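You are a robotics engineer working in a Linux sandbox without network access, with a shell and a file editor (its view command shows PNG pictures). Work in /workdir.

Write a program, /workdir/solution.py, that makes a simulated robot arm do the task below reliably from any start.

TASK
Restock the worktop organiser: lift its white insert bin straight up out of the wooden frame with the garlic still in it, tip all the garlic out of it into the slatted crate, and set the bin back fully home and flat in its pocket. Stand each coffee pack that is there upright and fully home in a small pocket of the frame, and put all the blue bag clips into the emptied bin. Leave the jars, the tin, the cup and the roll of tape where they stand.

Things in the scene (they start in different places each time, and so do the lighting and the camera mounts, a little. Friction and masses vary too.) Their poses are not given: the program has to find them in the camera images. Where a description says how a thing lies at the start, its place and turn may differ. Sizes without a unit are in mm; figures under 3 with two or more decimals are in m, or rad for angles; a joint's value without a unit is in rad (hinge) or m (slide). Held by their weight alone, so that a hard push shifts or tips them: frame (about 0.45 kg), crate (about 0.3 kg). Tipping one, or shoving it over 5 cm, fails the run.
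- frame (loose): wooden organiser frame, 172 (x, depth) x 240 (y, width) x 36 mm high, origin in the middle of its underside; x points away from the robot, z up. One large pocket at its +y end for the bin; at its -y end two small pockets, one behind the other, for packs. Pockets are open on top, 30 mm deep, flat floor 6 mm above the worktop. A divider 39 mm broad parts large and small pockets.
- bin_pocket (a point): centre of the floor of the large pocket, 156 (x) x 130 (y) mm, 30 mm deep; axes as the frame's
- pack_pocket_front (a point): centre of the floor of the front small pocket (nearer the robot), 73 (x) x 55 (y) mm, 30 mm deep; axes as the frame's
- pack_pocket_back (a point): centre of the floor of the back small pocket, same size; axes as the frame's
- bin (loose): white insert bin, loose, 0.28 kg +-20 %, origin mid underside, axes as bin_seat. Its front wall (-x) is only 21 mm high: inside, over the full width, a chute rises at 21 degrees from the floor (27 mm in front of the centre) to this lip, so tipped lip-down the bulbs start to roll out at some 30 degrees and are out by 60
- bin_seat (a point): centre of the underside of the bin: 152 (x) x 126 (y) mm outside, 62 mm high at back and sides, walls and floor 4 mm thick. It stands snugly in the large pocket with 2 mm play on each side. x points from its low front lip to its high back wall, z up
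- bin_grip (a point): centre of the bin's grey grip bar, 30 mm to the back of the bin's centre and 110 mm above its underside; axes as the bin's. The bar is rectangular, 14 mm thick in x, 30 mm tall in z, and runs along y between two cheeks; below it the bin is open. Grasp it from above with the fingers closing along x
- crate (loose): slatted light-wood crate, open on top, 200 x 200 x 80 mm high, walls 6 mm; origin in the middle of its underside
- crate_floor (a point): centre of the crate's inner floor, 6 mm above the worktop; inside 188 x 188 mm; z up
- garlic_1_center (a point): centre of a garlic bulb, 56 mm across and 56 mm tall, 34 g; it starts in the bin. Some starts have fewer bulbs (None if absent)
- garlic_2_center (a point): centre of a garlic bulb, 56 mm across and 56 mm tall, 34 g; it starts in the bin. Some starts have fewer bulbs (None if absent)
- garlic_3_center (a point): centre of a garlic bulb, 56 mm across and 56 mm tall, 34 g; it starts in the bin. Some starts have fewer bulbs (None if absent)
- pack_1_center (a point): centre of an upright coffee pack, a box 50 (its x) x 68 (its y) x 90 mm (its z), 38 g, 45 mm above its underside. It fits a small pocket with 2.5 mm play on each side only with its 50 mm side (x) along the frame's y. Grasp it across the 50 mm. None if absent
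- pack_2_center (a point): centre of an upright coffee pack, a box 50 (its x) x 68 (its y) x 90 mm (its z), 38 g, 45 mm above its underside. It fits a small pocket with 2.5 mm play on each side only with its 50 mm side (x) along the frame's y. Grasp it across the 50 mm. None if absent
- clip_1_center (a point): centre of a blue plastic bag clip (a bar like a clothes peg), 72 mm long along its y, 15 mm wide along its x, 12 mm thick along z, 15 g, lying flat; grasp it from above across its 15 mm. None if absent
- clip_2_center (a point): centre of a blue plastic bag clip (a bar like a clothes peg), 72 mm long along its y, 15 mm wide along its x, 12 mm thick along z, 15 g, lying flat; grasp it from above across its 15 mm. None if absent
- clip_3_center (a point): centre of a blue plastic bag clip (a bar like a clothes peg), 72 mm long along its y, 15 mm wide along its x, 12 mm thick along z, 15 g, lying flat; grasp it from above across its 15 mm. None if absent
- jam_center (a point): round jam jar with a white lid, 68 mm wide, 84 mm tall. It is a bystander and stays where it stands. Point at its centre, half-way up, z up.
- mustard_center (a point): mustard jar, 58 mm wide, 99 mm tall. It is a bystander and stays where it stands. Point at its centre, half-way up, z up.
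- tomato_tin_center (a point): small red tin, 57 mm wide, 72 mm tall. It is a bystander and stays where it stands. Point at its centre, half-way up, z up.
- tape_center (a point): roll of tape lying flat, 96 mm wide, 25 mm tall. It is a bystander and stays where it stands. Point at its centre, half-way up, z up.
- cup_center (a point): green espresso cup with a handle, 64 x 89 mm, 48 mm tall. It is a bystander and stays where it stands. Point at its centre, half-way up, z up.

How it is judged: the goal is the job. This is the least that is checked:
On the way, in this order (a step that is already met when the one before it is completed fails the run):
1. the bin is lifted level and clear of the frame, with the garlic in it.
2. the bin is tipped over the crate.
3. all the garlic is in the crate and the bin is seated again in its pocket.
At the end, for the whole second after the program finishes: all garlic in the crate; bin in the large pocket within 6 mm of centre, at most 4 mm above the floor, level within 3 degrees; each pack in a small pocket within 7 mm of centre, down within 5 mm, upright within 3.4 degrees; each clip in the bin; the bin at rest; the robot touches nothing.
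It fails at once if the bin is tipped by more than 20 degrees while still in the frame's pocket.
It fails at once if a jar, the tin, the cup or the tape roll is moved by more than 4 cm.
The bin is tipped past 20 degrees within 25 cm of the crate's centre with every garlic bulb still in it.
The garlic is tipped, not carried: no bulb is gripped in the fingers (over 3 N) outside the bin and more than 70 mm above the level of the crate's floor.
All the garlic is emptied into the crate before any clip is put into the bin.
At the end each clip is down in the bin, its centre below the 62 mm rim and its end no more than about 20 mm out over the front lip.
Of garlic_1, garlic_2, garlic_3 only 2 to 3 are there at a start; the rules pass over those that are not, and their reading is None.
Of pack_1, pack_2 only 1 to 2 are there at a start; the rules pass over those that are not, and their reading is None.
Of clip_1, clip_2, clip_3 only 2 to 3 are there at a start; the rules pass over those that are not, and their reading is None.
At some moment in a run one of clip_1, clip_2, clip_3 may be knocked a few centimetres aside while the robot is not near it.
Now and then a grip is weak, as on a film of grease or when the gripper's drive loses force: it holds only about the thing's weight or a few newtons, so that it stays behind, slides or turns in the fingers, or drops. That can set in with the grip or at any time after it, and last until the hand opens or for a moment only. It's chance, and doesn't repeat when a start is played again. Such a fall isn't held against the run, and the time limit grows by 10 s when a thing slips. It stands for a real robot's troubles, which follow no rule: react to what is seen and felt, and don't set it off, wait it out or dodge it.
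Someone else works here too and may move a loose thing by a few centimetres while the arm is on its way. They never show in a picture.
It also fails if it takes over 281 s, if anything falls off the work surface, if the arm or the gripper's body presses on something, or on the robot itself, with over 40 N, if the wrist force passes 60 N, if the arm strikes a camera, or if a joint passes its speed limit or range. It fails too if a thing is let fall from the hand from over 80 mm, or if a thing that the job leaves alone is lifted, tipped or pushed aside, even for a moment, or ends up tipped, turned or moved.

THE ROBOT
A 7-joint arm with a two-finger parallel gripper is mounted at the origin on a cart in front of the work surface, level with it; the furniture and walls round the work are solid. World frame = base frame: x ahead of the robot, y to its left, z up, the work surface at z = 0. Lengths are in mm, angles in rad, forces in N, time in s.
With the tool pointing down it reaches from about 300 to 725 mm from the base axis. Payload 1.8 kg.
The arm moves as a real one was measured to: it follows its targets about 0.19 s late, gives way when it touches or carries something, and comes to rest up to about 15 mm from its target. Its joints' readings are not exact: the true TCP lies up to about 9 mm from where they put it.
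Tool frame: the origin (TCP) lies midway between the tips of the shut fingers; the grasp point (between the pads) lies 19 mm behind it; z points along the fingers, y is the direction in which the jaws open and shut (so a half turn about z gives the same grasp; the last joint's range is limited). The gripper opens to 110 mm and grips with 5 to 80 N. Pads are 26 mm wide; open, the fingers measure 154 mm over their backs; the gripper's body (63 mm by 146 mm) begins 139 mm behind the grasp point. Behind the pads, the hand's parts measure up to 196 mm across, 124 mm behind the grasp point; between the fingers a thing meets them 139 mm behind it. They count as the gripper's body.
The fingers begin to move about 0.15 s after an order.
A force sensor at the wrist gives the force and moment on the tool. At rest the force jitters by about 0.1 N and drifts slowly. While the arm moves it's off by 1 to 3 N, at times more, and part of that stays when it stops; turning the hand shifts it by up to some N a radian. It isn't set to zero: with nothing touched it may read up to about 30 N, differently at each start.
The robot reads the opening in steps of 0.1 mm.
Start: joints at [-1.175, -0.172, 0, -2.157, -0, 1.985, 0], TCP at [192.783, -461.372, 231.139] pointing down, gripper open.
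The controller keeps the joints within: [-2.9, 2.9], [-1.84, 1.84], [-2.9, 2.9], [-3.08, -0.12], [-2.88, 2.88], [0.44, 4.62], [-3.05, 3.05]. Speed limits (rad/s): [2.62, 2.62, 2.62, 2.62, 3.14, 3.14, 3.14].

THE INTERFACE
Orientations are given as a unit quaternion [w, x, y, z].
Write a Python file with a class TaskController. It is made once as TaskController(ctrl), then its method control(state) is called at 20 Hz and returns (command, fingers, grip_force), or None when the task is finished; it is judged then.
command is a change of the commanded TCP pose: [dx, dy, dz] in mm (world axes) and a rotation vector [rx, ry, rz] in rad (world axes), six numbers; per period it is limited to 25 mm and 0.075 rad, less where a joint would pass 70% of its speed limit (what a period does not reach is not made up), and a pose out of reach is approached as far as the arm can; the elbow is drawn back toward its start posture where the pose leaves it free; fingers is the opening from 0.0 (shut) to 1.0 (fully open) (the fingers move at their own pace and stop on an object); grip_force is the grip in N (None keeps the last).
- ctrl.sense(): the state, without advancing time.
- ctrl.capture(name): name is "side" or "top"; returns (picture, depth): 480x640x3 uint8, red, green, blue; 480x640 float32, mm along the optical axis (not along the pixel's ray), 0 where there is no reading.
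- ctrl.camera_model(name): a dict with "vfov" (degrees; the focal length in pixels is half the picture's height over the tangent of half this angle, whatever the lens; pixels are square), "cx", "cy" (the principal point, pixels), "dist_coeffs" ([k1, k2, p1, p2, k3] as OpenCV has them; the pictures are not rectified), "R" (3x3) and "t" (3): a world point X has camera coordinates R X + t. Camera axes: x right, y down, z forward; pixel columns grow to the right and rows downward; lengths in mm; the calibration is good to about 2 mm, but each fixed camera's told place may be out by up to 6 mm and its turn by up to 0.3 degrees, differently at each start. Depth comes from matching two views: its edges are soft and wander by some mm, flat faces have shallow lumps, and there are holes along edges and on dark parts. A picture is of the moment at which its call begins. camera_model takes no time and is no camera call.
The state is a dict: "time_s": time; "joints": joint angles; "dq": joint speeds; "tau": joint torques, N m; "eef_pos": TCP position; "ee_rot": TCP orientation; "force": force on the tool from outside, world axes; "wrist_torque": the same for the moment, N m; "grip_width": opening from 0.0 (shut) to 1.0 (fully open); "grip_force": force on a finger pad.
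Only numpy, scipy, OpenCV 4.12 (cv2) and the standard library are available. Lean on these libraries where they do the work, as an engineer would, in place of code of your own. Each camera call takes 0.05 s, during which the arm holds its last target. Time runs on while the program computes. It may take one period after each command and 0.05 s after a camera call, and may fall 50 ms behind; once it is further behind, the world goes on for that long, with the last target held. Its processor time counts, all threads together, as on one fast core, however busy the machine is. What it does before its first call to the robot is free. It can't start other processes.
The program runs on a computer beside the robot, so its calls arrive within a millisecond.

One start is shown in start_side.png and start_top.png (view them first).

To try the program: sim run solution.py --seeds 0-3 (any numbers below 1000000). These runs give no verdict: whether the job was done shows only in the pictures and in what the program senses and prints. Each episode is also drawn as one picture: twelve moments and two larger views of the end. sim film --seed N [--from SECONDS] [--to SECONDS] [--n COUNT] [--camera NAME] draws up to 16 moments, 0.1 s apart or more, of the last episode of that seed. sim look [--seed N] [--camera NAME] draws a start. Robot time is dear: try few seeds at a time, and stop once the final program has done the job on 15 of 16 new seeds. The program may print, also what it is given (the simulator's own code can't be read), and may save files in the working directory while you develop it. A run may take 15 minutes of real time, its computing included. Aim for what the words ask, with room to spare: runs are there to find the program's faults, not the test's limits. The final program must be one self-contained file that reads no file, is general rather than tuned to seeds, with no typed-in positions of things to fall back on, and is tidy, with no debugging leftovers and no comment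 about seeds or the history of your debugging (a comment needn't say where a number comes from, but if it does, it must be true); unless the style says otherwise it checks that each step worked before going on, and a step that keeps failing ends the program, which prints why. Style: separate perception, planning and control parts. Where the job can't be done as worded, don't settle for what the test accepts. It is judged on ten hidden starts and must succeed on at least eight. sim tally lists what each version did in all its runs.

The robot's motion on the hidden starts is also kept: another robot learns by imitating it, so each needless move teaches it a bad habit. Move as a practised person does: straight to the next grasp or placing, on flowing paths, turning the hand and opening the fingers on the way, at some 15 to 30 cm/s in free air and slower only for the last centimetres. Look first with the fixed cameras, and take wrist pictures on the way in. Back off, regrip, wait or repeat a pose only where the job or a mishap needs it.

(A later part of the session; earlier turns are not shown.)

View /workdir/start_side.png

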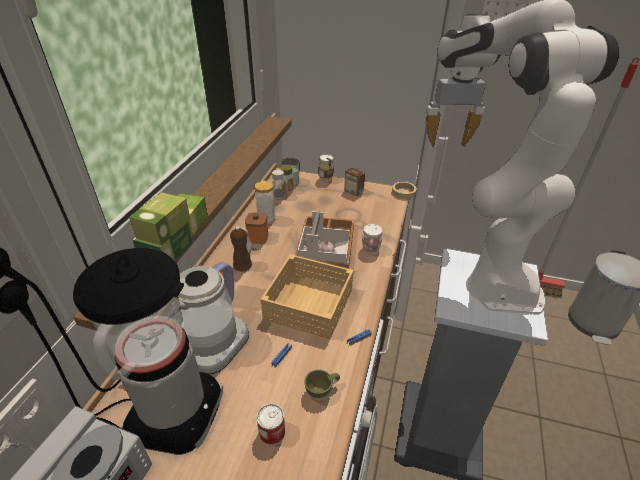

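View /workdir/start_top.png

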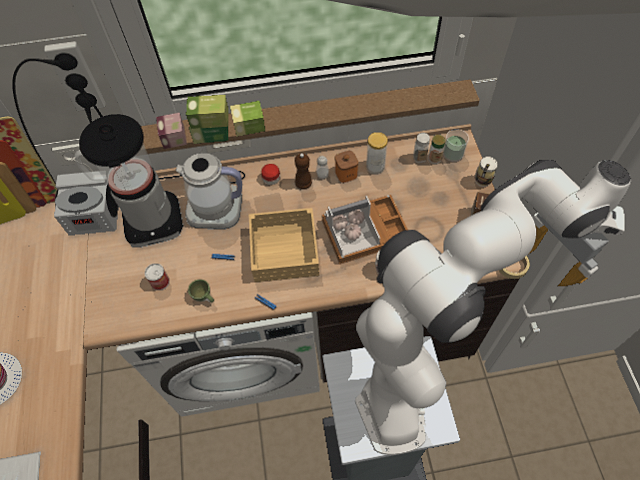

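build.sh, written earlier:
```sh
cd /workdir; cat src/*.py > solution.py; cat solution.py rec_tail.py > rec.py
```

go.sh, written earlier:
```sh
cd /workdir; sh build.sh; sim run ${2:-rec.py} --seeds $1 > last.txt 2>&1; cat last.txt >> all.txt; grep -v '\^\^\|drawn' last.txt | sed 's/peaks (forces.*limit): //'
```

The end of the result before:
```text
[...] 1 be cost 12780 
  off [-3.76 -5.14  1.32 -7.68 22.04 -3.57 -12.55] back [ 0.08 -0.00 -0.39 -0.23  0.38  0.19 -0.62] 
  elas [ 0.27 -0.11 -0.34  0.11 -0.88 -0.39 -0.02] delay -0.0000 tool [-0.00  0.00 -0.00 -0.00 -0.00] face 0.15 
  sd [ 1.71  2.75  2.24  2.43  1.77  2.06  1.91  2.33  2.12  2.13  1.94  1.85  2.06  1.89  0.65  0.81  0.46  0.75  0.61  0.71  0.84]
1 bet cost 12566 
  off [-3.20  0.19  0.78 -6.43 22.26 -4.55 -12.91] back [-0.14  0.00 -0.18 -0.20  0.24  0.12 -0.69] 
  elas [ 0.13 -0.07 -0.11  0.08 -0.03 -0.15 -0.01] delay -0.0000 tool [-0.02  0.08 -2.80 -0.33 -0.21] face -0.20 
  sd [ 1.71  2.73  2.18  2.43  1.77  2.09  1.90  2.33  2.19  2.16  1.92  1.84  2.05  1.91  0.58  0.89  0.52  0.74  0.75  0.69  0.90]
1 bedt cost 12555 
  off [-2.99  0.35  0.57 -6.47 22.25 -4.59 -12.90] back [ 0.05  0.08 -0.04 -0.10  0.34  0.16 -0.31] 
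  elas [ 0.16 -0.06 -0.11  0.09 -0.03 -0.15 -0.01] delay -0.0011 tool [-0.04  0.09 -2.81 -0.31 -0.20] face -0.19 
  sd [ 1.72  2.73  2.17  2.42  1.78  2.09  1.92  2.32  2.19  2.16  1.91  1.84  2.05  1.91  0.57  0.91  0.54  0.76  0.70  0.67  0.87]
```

```bash
cd /workdir && ls && cat build.sh go.sh && wc -l src/* && cat src/1_geometry.py src/2_vision.py
```

```bash
cd /workdir && cat src/3_scene.py
```

```bash
cd /workdir && cat src/4_planning.py src/5_control.py
```

```bash
cd /workdir && cat src/6_task.py; cat rec_tail.py
```

```bash
cd /workdir && cat ba.py ba2.py dev.py ed.py
```

```text
a.png
all.txt
an.py
an2.py
b.png
ba.pkl
ba.py
ba2.py
bias.py
build.sh
c.png
data
dev.py
dump.py
dyn.npy
ed.py
ends.py
exp1.py
exp2.py
exp2_tail.py
go.sh
handfit.py
id2.py
ident.py
ih.py
kin.py
last.txt
lg.py
pics
rec.py
rec_tail.py
replay.py
show.py
show2.py
solution.py
src
start_side.png
start_top.png
t1.py
t2.py
t3.py
tune.py
tune2.py
v2.py
v3.py
viz.py
cd /workdir; cat src/*.py > solution.py; cat solution.py rec_tail.py > rec.py
cd /workdir; sh build.sh; sim run ${2:-rec.py} --seeds $1 > last.txt 2>&1; cat last.txt >> all.txt; grep -v '\^\^\|drawn' last.txt | sed 's/peaks (forces.*limit): //'
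  236 src/1_geometry.py
  260 src/2_vision.py
  457 src/3_scene.py
  161 src/4_planning.py
  156 src/5_control.py
  421 src/6_task.py
 1691 total
"""Restock the worktop organiser: tip the garlic into the crate, put the clips
into the emptied bin and stand the coffee packs in their pockets.

Parts: geometry (kinematics and shapes), perception, planning, control, task.
Lengths are in mm, angles in rad, forces in N. A pose is a 4x4 matrix.
"""
from collections import deque, namedtuple
from copy import copy
from functools import lru_cache

import cv2
import numpy as np
from scipy import ndimage
from scipy.spatial import ConvexHull, cKDTree
from scipy.spatial.transform import Rotation

cv2.setNumThreads(1)


class Failure(Exception):
    """A step cannot be completed; the message says why."""


# =============================================================================
# Geometry
# =============================================================================

UP = np.array([0.0, 0.0, 1.0])
FULL_OPENING = 110.0
TOOL_LENGTH = 348.3
# Modified Denavit-Hartenberg rows: a, d, sin(alpha).
LINKS = [(0, 333, 0), (0, 0, -1), (0, 316, 1), (82.5, 0, 1), (-82.5, 384, -1), (0, 0, 1), (88, 0, 1)]
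JOINT_RANGE = np.array([[-2.9, 2.9], [-1.84, 1.84], [-2.9, 2.9], [-3.08, -0.12],
                        [-2.88, 2.88], [0.44, 4.62], [-3.05, 3.05]])


def make_pose(position=(0, 0, 0), yaw=0.0, pitch=0.0, roll=0.0):
    pose = np.eye(4)
    pose[:3, :3] = Rotation.from_euler("ZYX", [yaw, pitch, roll]).as_matrix()
    pose[:3, 3] = position
    return pose


def inverse(pose):
    return np.linalg.inv(pose)


def apply(pose, points):
    return np.asarray(points) @ pose[:3, :3].T + pose[:3, 3]


def displaced(pose, twist):
    """The pose shifted by twist[:3] and turned in place by twist[3:], in world axes."""
    result = pose.copy()
    result[:3, 3] += twist[:3]
    result[:3, :3] = Rotation.from_rotvec(twist[3:]).as_matrix() @ pose[:3, :3]
    return result


def twist_between(start, end):
    turn = Rotation.from_matrix(end[:3, :3] @ start[:3, :3].T).as_rotvec()
    return np.r_[end[:3, 3] - start[:3, 3], turn]


def raised(pose, height):
    return displaced(pose, np.array([0, 0, height, 0, 0, 0.0]))


def yaw_of(pose):
    return np.arctan2(pose[1, 0] - pose[0, 1], pose[0, 0] + pose[1, 1])


def tilt_of(pose):
    return np.arccos(np.clip(pose[2, 2], -1, 1))


def wrap(angle, period=2 * np.pi):
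    return (angle + period / 2) % period - period / 2


def unit(vectors):
    return vectors / (np.linalg.norm(vectors, axis=-1, keepdims=True) + 1e-9)


def kinematics(joints):
    """The TCP pose, its Jacobian and the joints' origins."""
    pose, axes, origins = np.eye(4), [], []
    for (a, d, sa), angle in zip(LINKS, joints):
        ca, c, s = 1 - abs(sa), np.cos(angle), np.sin(angle)
        pose = pose @ np.array([[c, -s, 0, a], [s * ca, c * ca, -sa, -d * sa],
                                [s * sa, c * sa, ca, d * ca], [0, 0, 0, 1]])
        axes.append(pose[:3, 2])
        origins.append(pose[:3, 3])
    axes, origins = np.array(axes), np.array(origins)
    pose[:3, 3] += TOOL_LENGTH * pose[:3, 2]
    return pose, np.vstack([np.cross(axes, pose[:3, 3] - origins).T, axes.T]), origins


def within_reach(pose, joints):
    """Whether the arm, setting out from the joints, can take the pose with room in its joint ranges."""
    for _ in range(30):
        now, jacobian, _ = kinematics(joints)
        error = twist_between(now, pose)
        step = np.linalg.pinv(jacobian * (1, 1, 0, 1, 1, 1, 1)) @ error
        joints = np.clip(joints + step / max(1, np.abs(step).max() / 0.3), *(JOINT_RANGE + (0.15, -0.15)).T)
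    return np.linalg.norm(error[:3]) < 1 and np.linalg.norm(error[3:]) < 0.01


def box(xs, ys, zs):
    return np.array([(x, y, z) for x in xs for y in ys for z in zs], float)


# Seen from the side that flank_normal points to, the picture is darker towards into_flank.
Edge = namedtuple("Edge", "start end flank_normal into_flank", defaults=[(0, 0, 0), (0, 0, 0)])


def wall_edges(xs, ys, zs, hollow=False):
    """The edges round the four dark upright faces of a block, or of a pocket."""
    corners = np.array([(xs[0], ys[0], 0), (xs[1], ys[0], 0), (xs[1], ys[1], 0), (xs[0], ys[1], 0)], float)
    low, high = zs[0] * UP, zs[1] * UP
    edges = []
    for a, b in zip(corners, np.roll(corners, -1, axis=0)):
        normal = np.cross(unit(b - a), UP) * (-1 if hollow else 1)
        edges += [Edge(a + high, b + high, normal, -UP), Edge(a + low, b + low, normal, UP)]
        if not hollow:
            edges.append(Edge(a + low, a + high))
    return edges


def chain(*points):
    return [Edge(a, b) for a, b in zip(points, points[1:])]


class Shape:
    """A rigid thing as sampled edges to fit, and convex solids that hide what is behind them."""

    def __init__(self, edges, solids, spacing, dark=False):
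        start, end, normal, into = (np.array(column, float) for column in zip(*edges))
        counts = np.maximum(np.linalg.norm(end - start, axis=1) // spacing, 2).astype(int)
        self.edge = np.repeat(np.arange(len(edges)), counts)
        share = np.concatenate([np.linspace(0, 1, n + 2)[1:-1] for n in counts])[:, None]
        self.points = start[self.edge] + share * (end - start)[self.edge]
        self.tangents = unit(end - start)[self.edge]
        self.flank_normals, self.into_flanks = normal[self.edge], into[self.edge]
        self.corners = np.vstack(solids)
        self.solids = [np.unique(ConvexHull(s).equations.round(5), axis=0) for s in solids]
        self.dark = dark

    def hides(self, points, eye, margin):
        """Which points the solids, grown by the margin, hide from the eye (all in the shape's axes)."""
        hidden = np.zeros(len(points), bool)
        for planes in self.solids:
            outside = planes[:, :3] @ points.T + planes[:, 3:] - margin
            rate = planes[:, :3] @ (eye - points).T + 1e-9
            crossing = -outside / rate
            hidden |= np.where(rate < 0, crossing, 0).max(0) < np.where(rate > 0, crossing, 1).min(0)
        return hidden

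    def nearest_faces(self, points):
        """About how far the points lie outside the solids (negative inside), and the normals there."""
        faces = np.array([planes[(planes[:, :3] @ points.T + planes[:, 3:]).argmax(0)] for planes in self.solids])
        distances = (faces[..., :3] * points).sum(2) + faces[..., 3]
        return distances.min(0), faces[distances.argmin(0), np.arange(len(points)), :3]

    def distance(self, pose, points):
        return self.nearest_faces(apply(inverse(pose), points))[0]


FRAME_HEIGHT, POCKET_FLOOR, POCKET_DEPTH = 36.0, 6.0, 30.0
BIN_POCKET = make_pose((0, 47, POCKET_FLOOR))
PACK_POCKETS = [make_pose((x, -84.5, POCKET_FLOOR), np.pi / 2) for x in (-41.5, 41.5)]
BIN_BAR = np.array([30.0, 0.0, 110.0])
BIN_TOE = np.array([-76.0, 0.0, 0.0])
BAR_THICKNESS, PACK_WIDTH, PACK_HEIGHT, CLIP_WIDTH, CRATE_HEIGHT = 14.0, 50.0, 90.0, 15.0, 80.0


def frame_shape():
    full, pocket = (0, FRAME_HEIGHT), (POCKET_FLOOR, FRAME_HEIGHT)
    edges = wall_edges((-86, 86), (-120, 120), full) + wall_edges((-78, 78), (-18, 112), pocket, True)
    for xs in (-78, -5), (5, 78):
        edges += wall_edges(xs, (-112, -57), pocket, True)
    solids = [box((-86, 86), ys, full) for ys in ((-120, -112), (-57, -18), (112, 120))]
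    solids += [box(xs, (-120, 120), full) for xs in ((-86, -78), (78, 86))]
    return Shape(edges, solids + [box((-5, 5), (-112, -57), full)], 7)


def bin_shape():
    edges = wall_edges((23, 37), (-59, 59), (95, 125)) + chain((74, -59, 62), (74, 59, 62))
    edges += chain((-76, -63, 0), (76, -63, 0), (76, 63, 0), (-76, 63, 0), (-76, -63, 0))
    edges += [Edge((-76, -59, 21), (-76, 59, 21), (-1, 0, 0), -UP), Edge((72, -59, 4), (72, 59, 4), (-1, 0, 0), UP)]
    solids = [box((23, 37), (-59, 59), (95, 125)), box((72, 76), (-63, 63), (0, 62)),
              box((-76, 76), (-63, 63), (0, 4)),
              np.vstack([box((-76,), (-63, 63), (0, 21)), box((-27,), (-63, 63), (0, 4))])]
    for s in -1, 1:
        for y, normal in (63 * s, (0, s, 0)), (59 * s, (0, -s, 0)):
            edges += [Edge((x0, y, z), (x1, y, z), UP, normal) for x0, x1, z in ((-76, 12, 62), (12, 48, 125))]
        edges += [Edge((-27, 59 * s, 4), (72, 59 * s, 4), (0, -s, 0), UP),
                  Edge((-72, 59 * s, 21), (-27, 59 * s, 4), (0, -s, 0), UP)]
        edges += [Edge((x, 63 * s, 0), (x, 63 * s, 62)) for x in (-76, 76)]
        edges += [Edge((x, 63 * s, 62), (x, 63 * s, 125)) for x in (12, 48)]
        solids += [box((-76, 76), (59 * s, 63 * s), (0, 62)), box((12, 48), (59 * s, 63 * s), (62, 125))]
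    return Shape(edges, solids, 7)


def crate_shape():
    full, walls = (0, CRATE_HEIGHT), ((-100, -94), (94, 100))
    edges = wall_edges((-100, 100), (-100, 100), full) + wall_edges((-94, 94), (-94, 94), (6, CRATE_HEIGHT), True)
    return Shape(edges, [box(w, (-100, 100), full) for w in walls] + [box((-100, 100), w, full) for w in walls], 10)


def dark_block(*size):
    """A box with its origin at its centre, known by its dark outline."""
    sides = [(-length / 2, length / 2) for length in size]
    return Shape(wall_edges(*sides), [box(*sides)], 4, dark=True)


@lru_cache(maxsize=None)
def hand_shape(opening):
    x, y, front, rear = 23.2, 73, -157.5, -227
    edges = chain((-x, -y, front), (x, -y, front), (x, y, front), (-x, y, front), (-x, -y, front))
    solids = [box((-x, x), (-y, y), (rear, front))]
    for s in -1, 1:
        pad, tip, back = (s * (opening / 2 + thickness) for thickness in (0.3, 5.6, 39))
        edges += chain((-x, y * s, front), (-x, y * s, rear), (x, y * s, rear), (x, y * s, front))
        for side in -13, 13:
            edges += [Edge((side, pad, 0), (side, pad, -110)), Edge((side, tip, 0), (side, back, -80))]
        solids.append(np.vstack([box((-13, 13), (pad, tip), (0,)), box((-13, 13), (pad, back), (-80, -110))]))
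        solids.append(box((-17, 17), (pad, pad + 43 * s), (front, -110)))
    return Shape(edges, solids, 5)


FRAME, BIN, CRATE = frame_shape(), bin_shape(), crate_shape()
PACK = dark_block(45, 64, 88)  # its outline in the pictures is a little smaller than its nominal size
CLIP = dark_block(CLIP_WIDTH, 72, 12)


# =============================================================================
# Perception: cameras, edge fitting and self-calibration
# =============================================================================

class Camera:
    """A fixed camera whose told place and turn are corrected as the run goes on."""

    def __init__(self, name, index, model):
        self.name, self.index = name, index
        self.focal = 240 / np.tan(np.radians(model["vfov"]) / 2)
        self.principal = np.array([model["cx"], model["cy"]])
        self.distortion = np.asarray(model["dist_coeffs"], float)
        self.matrix = np.array([[self.focal, 0, model["cx"]], [0, self.focal, model["cy"]], [0, 0, 1]])
        self.told_pose = inverse(np.vstack([np.c_[model["R"], model["t"]], [0, 0, 0, 1]]))
        pixels = np.dstack(np.meshgrid(np.arange(640.0), np.arange(480.0)))
        flat = cv2.undistortPoints(pixels.reshape(-1, 1, 2), self.matrix, self.distortion)
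        self.rays = np.dstack([flat.reshape(480, 640, 2), np.ones((480, 640))]).astype(np.float32)
        self.correct(np.zeros(7))

    def correct(self, errors):
        self.pose, self.depth_scale = displaced(self.told_pose, errors[:6]), 1 + errors[6]

    @property
    def eye(self):
        return self.pose[:3, 3]

    def project(self, points):
        """The pixels and depths of world points."""
        local = (points - self.eye) @ self.pose[:3, :3]
        flat = local[:, :2] / local[:, 2:]
        r2 = (flat ** 2).sum(1, keepdims=True)
        k1, k2, _, _, k3 = self.distortion
        return flat * (1 + r2 * (k1 + r2 * (k2 + r2 * k3))) * self.focal + self.principal, local[:, 2]

    def onto_level(self, rows, columns, height):
        """Where the pixels' rays meet a level plane."""
        rays = self.rays[rows, columns] @ self.pose[:3, :3].T
        return self.eye + rays * (height - self.eye[2]) / rays[:, 2:]


class View:
    """One picture with its depth, and the state of the robot when it was taken."""

    def __init__(self, camera, picture, depth, joints, opening):
        self.camera, self.joints = camera, np.array(joints)
        self.colour = picture.astype(np.float32)
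        self.hsv = cv2.cvtColor(picture, cv2.COLOR_RGB2HSV)
        self.hand_shape = hand_shape(round(opening))
        self.smooth_depth = cv2.medianBlur(depth, 3)
        self.nearest = cv2.erode(np.where(self.smooth_depth > 0, self.smooth_depth, np.float32(1e4)), None)

    def moved(self, motion):
        """The same view as if the camera had made a rigid motion along with what it shows."""
        view = copy(self)
        view.camera = copy(self.camera)
        view.camera.pose = motion @ self.camera.pose
        return view

    def unblocked(self, points, slack):
        """Which world points are in the picture with nothing measured well in front of them."""
        pixels, depths = self.camera.project(points)
        inside = np.all((pixels > 3) & (pixels < (636, 476)), axis=1)
        u, v = np.clip(pixels.round().astype(int), 0, (639, 479)).T
        return inside & (self.nearest[v, u] > depths - slack)

    def cloud(self, low, high):
        """The measured points within a world box, without those smeared across edges, and their colours."""
        pixels, _ = self.camera.project(box(*zip(low, high)))
        (u0, v0), (u1, v1) = np.clip([pixels.min(0), pixels.max(0) + 1], 0, (640, 480)).astype(int)
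        window = np.s_[v0:v1, u0:u1]
        depth = self.smooth_depth[window]
        sound = (depth > 0) & (depth - self.nearest[window] < 18)
        points = apply(self.camera.pose, self.camera.rays[window][sound] * depth[sound, None] * self.camera.depth_scale)
        inside = np.all((points > low) & (points < high), axis=1)
        return points[inside], self.hsv[window][sound][inside].astype(int)


# Linear measurements: moving a point by d explains gradient . d of its residual.
Rows = namedtuple("Rows", "camera points gradients residuals weights from_depth", defaults=[False])


def twist_jacobian(points, gradients, centre):
    return np.hstack([gradients, np.cross(points - centre, gradients)])


class EdgeScan:
    """How sharply a picture changes across the visible edges of a posed shape."""
    STEP = 0.5

    def __init__(self, view, shape, pose, screens, reach):
        self.camera = camera = view.camera
        turn, eye = pose[:3, :3].T, apply(inverse(pose), camera.eye)
        points = apply(pose, shape.points)
        seen = np.flatnonzero(~shape.hides(shape.points, eye, -0.2) & view.unblocked(points, 45 + 3 * reach))
        for screen, screen_pose in screens:
            back = inverse(screen_pose)
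            seen = seen[~screen.hides(apply(back, points[seen]), apply(back, camera.eye), 1.5)]
        sight = unit(eye - shape.points[seen])
        across = unit(np.cross(shape.tangents[seen], sight))
        if shape.dark:
            behind, ahead = (shape.hides(shape.points[seen] + s * across - 300 * sight, eye, 0) for s in (-1, 1))
            polarity = behind.astype(float) - ahead
            seen, across, polarity = (a[polarity != 0] for a in (seen, across, polarity))
        else:
            facing = (shape.flank_normals[seen] * sight).sum(1) > 0.12
            polarity = -np.sign((shape.into_flanks[seen] * across).sum(1)) * facing
        self.points, self.edge = points[seen], shape.edge[seen]
        self.trust = np.where(shape.into_flanks[seen, 2] > 0, 0.25, 1)  # shadows blur the foot of a wall
        self.offsets = np.arange(-round(reach / self.STEP), round(reach / self.STEP) + 1) * self.STEP
        pixels, depths = camera.project(self.points)
        along = unit(camera.project(self.points + shape.tangents[seen] @ turn)[0] - pixels)
        normals = along[:, ::-1] * (1, -1)
        scale = ((camera.project(self.points + across @ turn)[0] - pixels) * normals).sum(1, keepdims=True)
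        self.gradients = across @ turn * np.abs(scale)
        self.strength = self._profiles(view.colour, pixels, normals * np.sign(scale), polarity)

    def _profiles(self, colour, pixels, normals, polarity):
        if not len(pixels):
            return np.zeros((0, len(self.offsets)))
        stations = np.r_[self.offsets[0] - self.STEP, self.offsets, self.offsets[-1] + self.STEP]
        grid = (pixels[:, None] + stations[:, None] * normals[:, None]).astype(np.float32)
        samples = cv2.remap(colour, grid, None, cv2.INTER_LINEAR, borderMode=cv2.BORDER_REPLICATE)
        change = samples[:, 2:] - samples[:, :-2]
        strength = np.linalg.norm(change, axis=2) * (change.sum(2) * polarity[:, None] >= 0)
        return ndimage.convolve1d(strength, [0.25, 0.5, 0.25], axis=1)

    def votes(self, centre, twists):
        """How well the edges would lie on those in the picture after each of the twists."""
        if not len(self.points):
            return np.zeros(len(twists))
        jacobian = np.float32(twist_jacobian(self.points, self.gradients, centre) / self.STEP)
        columns = jacobian @ np.float32(twists.T) + len(self.offsets) // 2
        rows = np.repeat(np.arange(len(columns), dtype=np.float32)[:, None], len(twists), axis=1)
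        return cv2.remap(np.float32(self.strength / (self.strength + 30)), columns, rows, cv2.INTER_NEAREST).sum(0)

    def rows(self):
        """The offset in pixels from each sample to the edge in the picture, where there is one."""
        s = self.strength
        peaks = (s[:, 1:-1] >= s[:, :-2]) & (s[:, 1:-1] > s[:, 2:]) & (s[:, 1:-1] > 10)
        merit = peaks * s[:, 1:-1] * np.exp(-0.5 * self.offsets[1:-1] ** 2)
        i = np.flatnonzero(peaks.any(1))
        j = merit[i].argmax(1) + 1
        before, peak, after = s[i, j - 1], s[i, j], s[i, j + 1]
        residuals = self.offsets[j] + self.STEP * (after - before) / (2 * (2 * peak - before - after))
        # Samples on one edge share part of their error, so a long edge must not count as many.
        weights = self.trust[i] / (0.4 ** 2 + np.bincount(self.edge[i])[self.edge[i]] * 0.2 ** 2)
        return Rows(self.camera, self.points[i], self.gradients[i], residuals, weights * peak / (peak + 15))


def robust_solve(jacobian, residuals, weights, prior_information, prior_pull):
    """Least squares that discounts outliers. Gives the solution and its information matrix."""
    solution = np.zeros(jacobian.shape[1])
    for scale in 2.0, 1.0, 0.6, 0.6:
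        trust = weights / (1 + ((residuals - jacobian @ solution) / scale) ** 2) ** 2
        information = jacobian.T @ (jacobian * trust[:, None]) + prior_information
        solution = np.linalg.solve(information, jacobian.T @ (trust * residuals) + prior_pull)
    return solution, information


def twist_grid(*ranges):
    """All combinations along the six axes; each range is (half width, count)."""
    axes = [np.linspace(-half, half, count) for half, count in ranges]
    return np.stack(np.meshgrid(*axes), -1).reshape(-1, 6)


def own_axes(pose):
    """Turns twists in the pose's axes into world axes."""
    return np.kron(np.eye(2), pose[:3, :3])


FIXED = (0, 1)
ON_WORKTOP = np.array([8, 8, 1e-3, 1e-6, 1e-6, 0.1])
ANY_WAY = np.array([8, 8, 8, 0.1, 0.1, 0.1])
Fit = namedtuple("Fit", "pose matched visible covariance")


def search_pose(sights, shape, pose, twists):
    """The best of the twists (in the shape's axes), and its score. A sight is a view with its screens."""
    travel = np.abs(twists[:, :3]).max() * 1.4 + np.abs(twists[:, 3:]).max() * np.abs(shape.points).max()
    twists = twists @ own_axes(pose).T
    scans = [EdgeScan(view, shape, pose, screens, travel / 2.7 + 1) for view, screens in sights]
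    votes = sum(scan.votes(pose[:3, 3], twists) for scan in scans) - 1e-3 * np.abs(twists).sum(1)
    return displaced(pose, twists[votes.argmax()]), votes.max() / (sum(len(s.points) for s in scans) + 10)


def refine_pose(sights, shape, pose, freedom, prior=None):
    """Fit a nearly right pose to a part of a pixel; freedom is its spread about the prior, in its own axes."""
    prior = pose if prior is None else prior
    stiffness = own_axes(prior) @ np.diag(1 / np.square(freedom)) @ own_axes(prior).T
    for reach in 2.5, 2.0:
        scans = [EdgeScan(view, shape, pose, screens, reach) for view, screens in sights]
        points, gradients, residuals, weights = map(np.concatenate, zip(*(scan.rows()[1:5] for scan in scans)))
        jacobian = twist_jacobian(points, gradients, pose[:3, 3])
        pull = stiffness @ twist_between(pose, prior)
        twist, information = robust_solve(jacobian, residuals, weights, stiffness, pull)
        pose = displaced(pose, twist)
    matched = int((np.abs(residuals - jacobian @ twist) < 0.7).sum())
    return Fit(pose, matched, sum(len(scan.points) for scan in scans), np.linalg.inv(information))


def align_to_cloud(shape, pose, points):
    """Pull a rough pose onto measured points. Gives the pose and the share of the points that lie on it."""
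    for scale in np.geomspace(30, 5, 14):
        distances, normals = shape.nearest_faces(apply(inverse(pose), points))
        jacobian = twist_jacobian(points, normals @ pose[:3, :3].T, pose[:3, 3])
        weighted = jacobian.T / (1 + (distances / scale) ** 2) ** 2
        damping = np.diag(100 / ANY_WAY ** 2)
        pose = displaced(pose, np.linalg.solve(weighted @ jacobian + damping, weighted @ distances))
    return pose, np.mean(1 / (1 + (shape.distance(pose, points) / 4) ** 2))


def plane_rows(camera, points, normal, offsets, spread):
    """Depth points that lie the offsets off a plane; together they are good to the spread."""
    mm_per_unit = 10
    weights = np.full(len(points), (mm_per_unit / spread) ** 2 / (len(points) + 50))
    return Rows(camera, points, np.tile(normal / mm_per_unit, (len(points), 1)), offsets / mm_per_unit, weights, True)


class Calibration:
    """A running estimate of the errors of both cameras (pose, depth scale) and of the seven joint readings."""
    CAMERA_SPREAD = [3.5] * 3 + [0.003] * 3 + [0.004]
    JOINT_SPREAD = [0.003, 0.003, 0.003, 0.003, 0.006, 0.004, 0.004]
    USUAL_JOINT_ERRORS = [0.001, 0.003, -0.001, -0.0045, 0.0155, -0.0035, -0.0025]
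    JOINTS, SIZE = slice(14, 21), 21

    def __init__(self, cameras):
        self.cameras = cameras
        self.errors = np.r_[np.zeros(14), self.USUAL_JOINT_ERRORS]
        self.information = np.diag(1 / np.square(self.CAMERA_SPREAD * 2 + self.JOINT_SPREAD))

    @property
    def joint_errors(self):
        return self.errors[self.JOINTS]

    def hand_pose(self, joints):
        return kinematics(joints + self.joint_errors)[0]

    def absorb(self, row_sets, pose, freedom, joints=None):
        """Learn from measurements of a thing whose pose has the given freedom; with joints, it is the hand."""
        n, blocks = self.SIZE, []
        for rows in row_sets:
            block = np.zeros((len(rows.points), n + 6))
            block[:, n:] = twist_jacobian(rows.points, rows.gradients, pose[:3, 3])
            first, eye = 7 * rows.camera.index, rows.camera.eye
            block[:, first:first + 6] = -twist_jacobian(rows.points, rows.gradients, eye)
            if rows.from_depth:
                block[:, first + 6] = -(rows.gradients * (rows.points - eye)).sum(1)
            if joints is not None:
                block[:, self.JOINTS] = block[:, n:] @ kinematics(joints)[1]
            blocks.append(block)
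        prior = np.diag(np.r_[np.zeros(n), 1 / np.square(freedom)])
        prior[:n, :n] = self.information
        step, information = robust_solve(np.vstack(blocks), np.concatenate([r.residuals for r in row_sets]),
                                         np.concatenate([r.weights for r in row_sets]), prior, 0)
        self.information = np.linalg.inv(np.linalg.inv(information)[:n, :n])
        self.errors += step[:n]
        for camera in self.cameras:
            camera.correct(self.errors[7 * camera.index:7 * camera.index + 7])
```

```text
# =============================================================================
# Perception: finding and following the things
# =============================================================================

# The part of the worktop that is mapped, and the arm's reach over it.
AREA_LOW, AREA_HIGH = np.array([270.0, -560.0]), np.array([800.0, 640.0])
REACH = 735.0
CELL = 5.0
GRID = tuple(((AREA_HIGH - AREA_LOW) / CELL).astype(int))
CELL_CENTRES = np.c_[AREA_LOW + CELL * (np.indices(GRID).reshape(2, -1).T + 0.5), np.zeros(np.prod(GRID))]


def cells_of(points):
    return tuple(np.clip((points[:, :2] - AREA_LOW) // CELL, 0, np.array(GRID) - 1).astype(int).T)


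def height_map(points):
    heights = np.zeros(GRID, np.float32)
    np.maximum.at(heights, cells_of(points), np.float32(points[:, 2]))
    heights[[0, -1]] = heights[:, [0, -1]] = 0
    return heights


def disc(radius):
    size = 2 * round(radius / CELL) + 1
    return cv2.getStructuringElement(cv2.MORPH_ELLIPSE, (size, size))


def clusters(points, least):
    """Index arrays of the groups of at least so many points that touch when seen from above."""
    occupied = np.zeros(GRID, np.uint8)
    occupied[cells_of(points)] = 1
    labels = cv2.connectedComponents(cv2.dilate(occupied, np.ones((2, 2))))[1][cells_of(points)]
    return [np.flatnonzero(labels == label) for label in np.flatnonzero(np.bincount(labels) >= least)]


def merged_cloud(views, z_low, z_high):
    clouds = [view.cloud(np.r_[AREA_LOW, z_low], np.r_[AREA_HIGH, z_high]) for view in views]
    return [np.vstack(part) for part in zip(*clouds)]


def outline_matches(points, model, yaws, bands):
    """The likeliest places of a model on the worktop, from its outline in each band of height."""
    half = 36

    def layer(rows, columns, size):
        image = np.zeros(size, np.float32)
        image[rows, columns] = 1
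        return cv2.GaussianBlur(cv2.dilate(image, np.ones((2, 2))), None, 1.0)

    layers = [layer(*cells_of(points[(points[:, 2] > low) & (points[:, 2] < high)]), GRID) for low, high in bands]
    found = []
    for yaw in yaws:
        turned, score = apply(make_pose(yaw=yaw), model), 0
        for (low, high), image in zip(bands, layers):
            part = turned[(turned[:, 2] > low) & (turned[:, 2] < high)]
            template = layer(*(np.round(part[:, :2] / CELL).astype(int) + half).T, (2 * half + 1,) * 2)
            template -= cv2.GaussianBlur(template, None, 4.0)
            score += cv2.filter2D(image, -1, template / np.linalg.norm(template), borderType=cv2.BORDER_CONSTANT)
        found.append((score.max(), make_pose(CELL_CENTRES[score.argmax()], yaw)))
    return [pose for _, pose in sorted(found, key=lambda match: -match[0])[:3]]


def best_fit(sights, shape, guesses, twists, freedom=ON_WORKTOP):
    pose, _ = max((search_pose(sights, shape, guess, twists) for guess in guesses), key=lambda found: found[1])
    return refine_pose(sights, shape, pose, freedom)


def is_blue(hsv):
    return cv2.inRange(hsv, (98, 62, 45), (116, 255, 255))


def is_pink(hsv):
    return ((hsv[:, 0] < 12) | (hsv[:, 0] > 165)) & (hsv[:, 1] > 22) & (hsv[:, 1] < 70)


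def bars(points):
    """Split a patch of clip-coloured points into straight bars: centre, direction and length of each."""
    least = max(14, len(points) // 5)
    while len(points) >= least:
        inside = np.ones(len(points), bool)
        width, length = sorted(cv2.minAreaRect(np.float32(points))[1])
        if width > 27 or length > 88:
            offsets = points[None] - points[::3, None]
            turns = (make_pose(yaw=yaw)[:2, :2] for yaw in np.arange(0, np.pi, 0.13))
            spans = np.vstack([(np.abs(offsets @ turn) / (40, 11)) for turn in turns])
            covered = spans.max(2) < 1
            inside = covered[(covered * (2 - spans[..., 1] ** 2)).sum(1).argmax()]
        mean, axes = cv2.PCACompute(points[inside], None)
        along = (points[inside] - mean) @ axes[0]
        yield mean[0] + axes[0] * (along.min() + along.max()) / 2, axes[0], np.ptp(along)
        points = points[~inside]


class Thing:
    """A shape with its latest pose; in the hand, its pose in tool axes as well."""
    DRIFT = np.diag(np.square([0.15] * 3 + [0.001] * 3))

    def __init__(self, shape, pose, match=0.0):
        self.shape, self.pose, self.match = shape, pose, match
        self.in_hand = None
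        self.covariance = 400 * self.DRIFT

    def disturbed(self):
        self.covariance = self.covariance + 40 * self.DRIFT

    def blend(self, fit):
        """Average a fit with the earlier ones, unless it shows that the thing has moved."""
        surprise = twist_between(self.pose, fit.pose)
        covariance = self.covariance + self.DRIFT
        weight = np.linalg.inv(covariance + fit.covariance)
        if surprise @ weight @ surprise > 20:
            self.pose, self.covariance = fit.pose, fit.covariance
        else:
            self.pose = displaced(self.pose, covariance @ weight @ surprise)
            self.covariance = covariance - covariance @ weight @ covariance


class Scene:
    """What is known of the worktop, kept up to date from pairs of views."""
    NEARBY = twist_grid((16, 9), (16, 9), FIXED, FIXED, FIXED, (0.08, 7))
    SHOVED = twist_grid((48, 25), (48, 25), FIXED, FIXED, FIXED, (0.12, 7))
    PACK_SHOVED = twist_grid((48, 25), (48, 25), FIXED, FIXED, FIXED, (0.2, 5))
    TUMBLED = twist_grid((7, 5), (7, 5), (7, 5), (0.1, 5), (0.1, 5), (0.1, 5))
    SLIPPED = twist_grid(FIXED, (30, 17), (30, 17), (0.36, 19), FIXED, FIXED)
    GRIP_FREEDOM = np.array([0.25, 1.5, 1.5, 0.015, 0.003, 0.002])
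    HAND_FREEDOM = [0.4] * 3 + [0.001] * 3

    def __init__(self, calibration):
        self.calibration = calibration
        self.frame = self.bin = self.crate = None
        self.packs, self.clips, self.views = [], [], []
        self.bin_is_home, self.clip_in_hand = True, False
        self.unseen = np.ones(len(CELL_CENTRES), bool)
        self.fixtures = np.zeros((0, 3))

    def things(self):
        return [thing for thing in (self.frame, self.bin, self.crate, *self.packs) if thing]

    def pose_in(self, view, thing):
        return thing.pose if thing.in_hand is None else self.calibration.hand_pose(view.joints) @ thing.in_hand

    def sights(self, *targets):
        """Each view with the known things that may hide the targets in it."""
        return [(view, [(view.hand_shape, self.calibration.hand_pose(view.joints))]
                 + [(t.shape, self.pose_in(view, t)) for t in self.things() if t not in targets])
                for view in self.views]

    def taken(self, thing):
        """Note that the hand has gripped the thing."""
        if thing is self.bin:
            self.bin_is_home = False
            self.frame.disturbed()
        elif thing.shape is CLIP:
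            self.clips.remove(thing)
            self.clip_in_hand = True

    def let_go(self, thing, hand):
        thing.pose, thing.in_hand = hand @ thing.in_hand, None
        thing.disturbed()
        self.clip_in_hand = False

    def survey(self, views):
        """Find everything from scratch."""
        self.views = views
        self._calibrate_on_worktop()
        points, _ = merged_cloud(views, 15, 140)
        organiser = np.vstack([FRAME.points, apply(BIN_POCKET, BIN.points)])
        guesses = outline_matches(points, organiser, np.arange(-0.9, 0.91, 0.1), [(18, 48), (50, 80), (100, 140)])
        self.frame = self._acquire("frame", FRAME, guesses)
        self.bin = Thing(BIN, self.frame.pose @ BIN_POCKET)
        guesses = outline_matches(points, CRATE.points, np.arange(-0.8, 0.8, 0.1), [(50, 90)])
        self.crate = self._acquire("crate", CRATE, guesses)
        self._calibrate_on_hand(views[0], twist_grid((12, 9), (12, 9), (12, 9), FIXED, FIXED, FIXED))
        self.add_new_packs()
        self.update(views)
        points, _ = merged_cloud(views, 16, 200)
        points = points[self._unexplained(points, 16)]
        crowded = cKDTree(points).query(points, k=5, distance_upper_bound=11)[0][:, -1] < 11
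        self.fixtures = points[crowded]

    def update(self, views):
        """Follow every known thing in a new pair of views."""
        self.views = views
        for view in views:
            self._calibrate_on_hand(view)
        for view, slack in zip(views, (30, 250)):
            self.unseen[self.unseen] = ~view.unblocked(CELL_CENTRES[self.unseen] + 8 * UP, slack)
        stowed, was = [pack for pack in self.packs if self.pocket_of(pack) is not None], self.frame.pose
        self._follow(self.frame, self.SHOVED, stowed + [self.bin] * self.bin_is_home)
        for pack in stowed:
            pack.pose = self.frame.pose @ inverse(was) @ pack.pose
        self._follow(self.crate, self.SHOVED)
        if self.bin_is_home:
            play = [0.3, 0.3, 1e-3, 1e-6, 1e-6, 0.002]
            self.bin.pose = refine_pose(self.sights(self.bin), BIN, self.frame.pose @ BIN_POCKET, play).pose
        elif self.bin.in_hand is None:
            self._follow(self.bin, self.SHOVED)
        for pack in self.packs:
            if pack.in_hand is None and pack not in stowed:
                self._follow(pack, self.PACK_SHOVED)
        for thing in self.things():
            if thing.in_hand is not None:
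                self._follow_in_hand(thing)
        self._find_clips()
        if self.frame.match > 0.6:
            rows = [EdgeScan(v, FRAME, self.frame.pose, screens, 2).rows() for v, screens in self.sights(self.frame)]
            # A standing thing shows the same errors in every picture, so a repeated look counts for little.
            self.calibration.absorb([r._replace(weights=r.weights / 8) for r in rows], self.frame.pose, ON_WORKTOP)

    def _calibrate_on_worktop(self):
        for view in self.views:
            points, _ = view.cloud(np.r_[AREA_LOW + 60, -25], np.r_[AREA_HIGH - 60, 25])
            points = points[np.abs(points[:, 2] - np.median(points[:, 2])) < 8][::15]
            self.calibration.absorb([plane_rows(view.camera, points, UP, points[:, 2], 0.6)], np.eye(4), [1e-6] * 6)

    def _calibrate_on_hand(self, view, search=None):
        pose = seen_at = self.calibration.hand_pose(view.joints)
        screens = [(t.shape, self.pose_in(view, t)) for t in self.things()]
        if search is not None:
            seen_at, _ = search_pose([(view, screens)], view.hand_shape, pose, search)
        edges = EdgeScan(view, view.hand_shape, seen_at, screens, 2.5).rows()
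        edges = edges._replace(residuals=edges.residuals + edges.gradients @ (seen_at - pose)[:3, 3])
        side = np.sign(apply(inverse(pose), view.camera.eye)[0])
        face = apply(pose, (24.5 * side, 0, -192))
        points, _ = view.cloud(face - 70, face + 70)
        local = (points - face) @ pose[:3, :3]
        on_face = np.all(np.abs(local) < (14, 55, 22), axis=1)
        depths = plane_rows(view.camera, points[on_face], side * pose[:3, 0], side * local[on_face, 0], 2.0)
        self.calibration.absorb([edges, depths], pose, self.HAND_FREEDOM, view.joints)

    def _acquire(self, name, shape, guesses):
        """Fit a large thing in each view alone, and bring the cameras to agree on it."""
        fits = [(sight, best_fit([sight], shape, guesses, self.NEARBY)) for sight in self.sights()]
        fits = [(sight, fit) for sight, fit in fits if fit.matched > max(30, 0.4 * fit.visible)]
        if not fits:
            raise Failure(f"the {name} was not found")
        pose, row_sets = max((fit for _, fit in fits), key=lambda fit: fit.matched).pose, []
        for (view, screens), fit in fits:
            rows = EdgeScan(view, shape, fit.pose, screens, 2).rows()
            shift = twist_jacobian(rows.points, rows.gradients, pose[:3, 3]) @ twist_between(pose, fit.pose)
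            row_sets.append(rows._replace(residuals=rows.residuals + shift))
        self.calibration.absorb(row_sets, pose, ON_WORKTOP)
        return Thing(shape, best_fit(self.sights(), shape, [pose], self.NEARBY).pose)

    def _follow(self, thing, wide_search, riders=()):
        """Refit a standing thing; if it no longer fits as it did, look for it further round."""
        sights, upright = self.sights(thing), tilt_of(thing.pose) < 0.01
        fit = refine_pose(sights, thing.shape, thing.pose, (ON_WORKTOP if upright else ANY_WAY) / 4)
        if upright and fit.matched < max(0.6, 0.88 * thing.match) * fit.visible:
            moved = best_fit(self.sights(thing, *riders), thing.shape, [thing.pose], wide_search)
            if moved.matched > 1.15 * fit.matched + 5:
                fit = moved
        thing.match = fit.matched / (fit.visible + 5)
        if fit.matched >= max(25, 0.4 * fit.visible):
            thing.blend(fit)

    def _follow_in_hand(self, thing):
        """Refit a held thing, which can slide and turn in the plane of the pads."""
        hand = self.calibration.hand_pose(self.views[-1].joints)
        sights = []
        for view, screens in self.sights(thing):
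            travel = hand @ inverse(self.calibration.hand_pose(view.joints))
            sights.append((view.moved(travel), [(shape, travel @ pose) for shape, pose in screens]))
        thing.pose = hand @ thing.in_hand
        fit = refine_pose(sights, thing.shape, thing.pose, self.GRIP_FREEDOM)
        if fit.matched < 0.62 * fit.visible:
            slipped = best_fit(sights, thing.shape, [fit.pose], self.SLIPPED, 2 * self.GRIP_FREEDOM)
            if slipped.matched > 1.15 * fit.matched + 8:
                fit = slipped
        # The bin's place in the hand is known better from its pocket than from a view, unless it has slid.
        doubt = 0 if thing.shape is PACK else 3 if tilt_of(thing.pose) < 0.3 else 10
        change = apply(fit.pose, thing.shape.corners) - apply(thing.pose, thing.shape.corners)
        if fit.matched >= 25 and np.linalg.norm(change, axis=1).mean() > doubt:
            thing.pose, thing.in_hand = fit.pose, inverse(hand) @ fit.pose

    def _unexplained(self, points, margin):
        """Which points belong to none of the known things."""
        free = np.ones(len(points), bool)
        for thing in self.things():
            local, corners = apply(inverse(thing.pose), points), thing.shape.corners
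            free &= np.any((local < corners.min(0) - margin) | (local > corners.max(0) + margin), axis=1)
        return free

    def pocket_of(self, pack):
        """The index of the small pocket in which the pack stands upright and fully home, or None."""
        for index, pocket in enumerate(PACK_POCKETS):
            offset = apply(inverse(self.frame.pose @ pocket), pack.pose[:3, 3]) - PACK_HEIGHT / 2 * UP
            if pack.in_hand is None and np.all(np.abs(offset) < (7, 7, 5)) and tilt_of(pack.pose) < 0.06:
                return index
        return None

    def strays(self, without=()):
        """Measured points above the worktop that nothing known accounts for, and their colours."""
        points, hsv = merged_cloud(self.views, 14, 200)
        stray = cKDTree(self.fixtures).query(points, distance_upper_bound=12)[0] > 12
        points, hsv = points[stray], hsv[stray]
        for shape, pose in self.sights(*without)[0][1]:
            stray = shape.distance(pose, points) > 10
            points, hsv = points[stray], hsv[stray]
        return points, hsv

    def find_fallen(self, thing):
        """Find a dropped bin or pack, however it lies. Returns whether that succeeded."""
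        points, _ = self.strays([thing])
        points = points[np.linalg.norm((points - thing.pose[:3, 3])[:, :2], axis=1) < 300]
        groups = clusters(points, 40)
        if not groups:
            return False
        points = points[max(groups, key=len) if thing.shape is PACK else np.concatenate(groups)]
        points = points[::len(points) // 250 + 1]
        if thing.shape is PACK:
            turns = [make_pose((0, 0, 0), yaw, pitch, roll) for yaw in np.arange(0, np.pi, 0.4)
                     for pitch, roll in ((0, 0), (1.57, 0), (0, 1.57), (0.8, 0), (-0.8, 0), (0, 0.8), (0, -0.8))]
        else:
            heading = np.arctan2(-thing.pose[0, 1], thing.pose[1, 1])
            turns = [make_pose((0, 0, 0), heading + yaw, pitch, roll) for yaw in (-0.6, 0, 0.6)
                     for pitch in (-1.4, -0.9, -0.45, 0, 0.5) for roll in (-0.5, 0, 0.5)]
        starts = [make_pose(points.mean(0)) @ turn @ make_pose(-thing.shape.points.mean(0)) for turn in turns]
        aligned = sorted((align_to_cloud(thing.shape, start, points) for start in starts), key=lambda a: -a[1])
        sights = self.sights(thing)
        fit = best_fit(sights, thing.shape, [pose for pose, _ in aligned[:12]], self.TUMBLED, ANY_WAY)
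        fit = best_fit(sights, thing.shape, [fit.pose], self.TUMBLED / 2, ANY_WAY)
        if fit.matched < max(30, 0.5 * fit.visible):
            return False
        thing.pose, thing.match = self._top_up(fit.pose) if thing.shape is PACK else fit.pose, 0.0
        if tilt_of(thing.pose) < (0.1 if thing.shape is PACK else 0.04):
            thing.pose = make_pose(thing.pose[:3, 3], yaw_of(thing.pose))
        if thing is self.bin:
            offset = twist_between(self.frame.pose @ BIN_POCKET, thing.pose)
            self.bin_is_home = bool(np.all(np.abs(offset) < (6, 6, 4, 0.04, 0.04, 0.06)))
        return True

    def _top_up(self, pose):
        """A pack's pose with z towards its top: upwards, or if it lies, towards its more colourful end."""
        flipped = pose[2, 2] < 0
        if abs(pose[2, 2]) < 0.7:
            points, hsv = merged_cloud(self.views, 10, 200)
            local = apply(inverse(pose), points)
            ends = [np.all(np.abs(local - (0, 0, z)) < (28, 37, 12), axis=1) for z in (-32, 32)]
            flipped = np.diff([hsv[end, 1].sum() / (end.sum() + 1) for end in ends])[0] < 0
        return pose @ make_pose(roll=np.pi * flipped)

    def still_fits(self, thing):
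        """Whether the latest views agree with the thing's pose, as far as they show it."""
        fit = refine_pose(self.sights(thing), thing.shape, thing.pose, ANY_WAY / 5)
        return fit.visible < 50 or fit.matched > 0.3 * fit.visible

    def add_new_packs(self):
        """Add upright packs that are not known yet: brown tops at a pack's height, with a pack's outline."""
        points, hsv = merged_cloud(self.views, PACK_HEIGHT - 16, PACK_HEIGHT + 12)
        brown = ((hsv[:, 0] < 19) | (hsv[:, 0] > 170)) & (hsv[:, 1] > 55) & (hsv[:, 2] < 175)
        points = points[brown & self._unexplained(points, 12)]
        for group in clusters(points, 45):
            centre = np.r_[np.median(points[group, :2], axis=0), PACK_HEIGHT / 2]
            if np.linalg.norm(centre[:2]) < REACH:
                guesses = [make_pose(centre, yaw) for yaw in np.arange(0, np.pi, 0.2)]
                fit = best_fit(self.sights(), PACK, guesses, self.NEARBY)
                if fit.matched > max(25, 0.55 * fit.visible):
                    self.packs.append(Thing(PACK, fit.pose))
                    self.fixtures = self.fixtures[PACK.distance(fit.pose, self.fixtures) > 16]

    def _blue_points(self, view):
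        """The blue pixels outside the bin and the hand: their rows, columns and measured places."""
        rows, columns = np.nonzero(is_blue(view.hsv))
        camera = view.camera
        points = apply(camera.pose, camera.rays[rows, columns] * view.smooth_depth[rows, columns, None]
                       * camera.depth_scale)
        keep = np.all((points > np.r_[AREA_LOW, -25]) & (points < np.r_[AREA_HIGH, 110]), axis=1)
        keep &= np.any(np.abs(apply(inverse(self.bin.pose), points) - (-5, 0, 25)) > (82, 64, 45), axis=1)
        if self.clip_in_hand:
            keep &= np.linalg.norm(points - self.calibration.hand_pose(view.joints)[:3, 3], axis=1) > 70
        return rows[keep], columns[keep], points[keep]

    def _find_clips(self):
        """Replace the list of loose clips by those seen, keeping those whose place is hidden."""
        found = []
        for view in self.views:
            rows, columns, points = self._blue_points(view)
            for group in clusters(view.camera.onto_level(rows, columns, 6), 14):
                height = np.median(points[group, 2]) - 3
                height = height if height > 20 else 6.0
                flat = view.camera.onto_level(rows[group], columns[group], height)[:, :2]
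                for centre, direction, length in bars(flat):
                    if np.linalg.norm(centre) < REACH:
                        pose = make_pose((*centre, height), np.arctan2(-direction[0], direction[1]))
                        found.append(Thing(CLIP, pose, min(length / 65, 1)))
        for old in self.clips:
            spine = apply(old.pose, [(0, y, 6) for y in (-30, -15, 0, 15, 30)])
            exposed = max(self._in_plain_sight(sight, spine).sum() for sight in self.sights())
            glimpsed = any(self._same_clip(old, clip) and clip.match < 0.8 for clip in found)
            if exposed < 2 or glimpsed:
                old.match = min(old.match, 0.85)
                found.append(old)
        self.clips = []
        for clip in sorted(found, key=lambda clip: -clip.match):
            same = next((other for other in self.clips if self._same_clip(other, clip)), None)
            if same is None:
                self.clips.append(clip)
            elif clip.match == 1:
                turn = wrap(yaw_of(clip.pose) - yaw_of(same.pose), np.pi)
                same.pose = displaced(same.pose, np.r_[(clip.pose - same.pose)[:3, 3], 0, 0, turn] / 2)

    @staticmethod
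    def _same_clip(clip, part):
        across, along, _ = np.abs(apply(inverse(clip.pose), part.pose[:3, 3]))
        turn = abs(wrap(yaw_of(part.pose) - yaw_of(clip.pose), np.pi))
        return across < 11 and along < 75 - 35 * clip.match and (turn < 0.3 or part.match < 0.7)

    @staticmethod
    def _in_plain_sight(sight, points):
        view, screens = sight
        hidden = [shape.hides(apply(inverse(pose), points), apply(inverse(pose), view.camera.eye), 2)
                  for shape, pose in screens]
        return view.unblocked(points, 35) & ~np.any(hidden, axis=0)

    def garlic_area(self, thing, low, high):
        """The most garlic skin, in square mm, that one view shows within a box in the thing's axes."""
        areas = []
        for view in self.views:
            pose = self.pose_in(view, thing)
            corners = apply(pose, box(*zip(low, high)))
            points, hsv = view.cloud(corners.min(0), corners.max(0))
            local = apply(inverse(pose), points)
            count = (is_pink(hsv) & np.all((local > low) & (local < high), axis=1)).sum()
            areas.append(count * (view.camera.project(corners)[1].mean() / view.camera.focal) ** 2)
        return max(areas)

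    def garlic_in_bin(self):
        return self.garlic_area(self.bin, (-70, -54, 22), (68, 54, 75))

    def garlic_in_crate(self):
        return self.garlic_area(self.crate, (-92, -92, 22), (92, 92, 80))

    def spilt_garlic(self):
        """The centres of the bulbs that lie outside both the crate and the bin."""
        points, hsv = self.strays()
        outside = np.abs(apply(inverse(self.crate.pose), points)[:, :2]).max(1) > 105
        outside &= np.any(np.abs(apply(inverse(self.bin.pose), points)[:, :2]) > (80, 65), axis=1)
        points = points[outside & is_pink(hsv) & (points[:, 2] > 25) & (points[:, 2] < 95)]
        return [points[group].mean(0) for group in clusters(points, 70)]

    def could_hide_a_clip(self):
        """Whether the arm has always covered some clip-sized patch that the side camera cannot see."""
        free = (self.heights(10) == 0).ravel() & self._unexplained(CELL_CENTRES, 10)
        patch = np.uint8(self.unseen & free & (np.linalg.norm(CELL_CENTRES, axis=1) < REACH - 50)).reshape(GRID)
        clip = np.pad(np.ones((13, 3), np.uint8), ((0, 0), (5, 5)))
        return any(cv2.erode(patch, ndimage.rotate(clip, degrees, order=0, reshape=False), borderValue=0).any()
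                   for degrees in range(0, 180, 20))

    def heights(self, margin, without=()):
        """The height of whatever stands within the margin of each cell."""
        standing = [t for t in self.things() + self.clips if t.in_hand is None and t not in without]
        points = np.vstack([self.fixtures] + [apply(t.pose, t.shape.points) for t in standing])
        return cv2.dilate(height_map(points), disc(margin))
```

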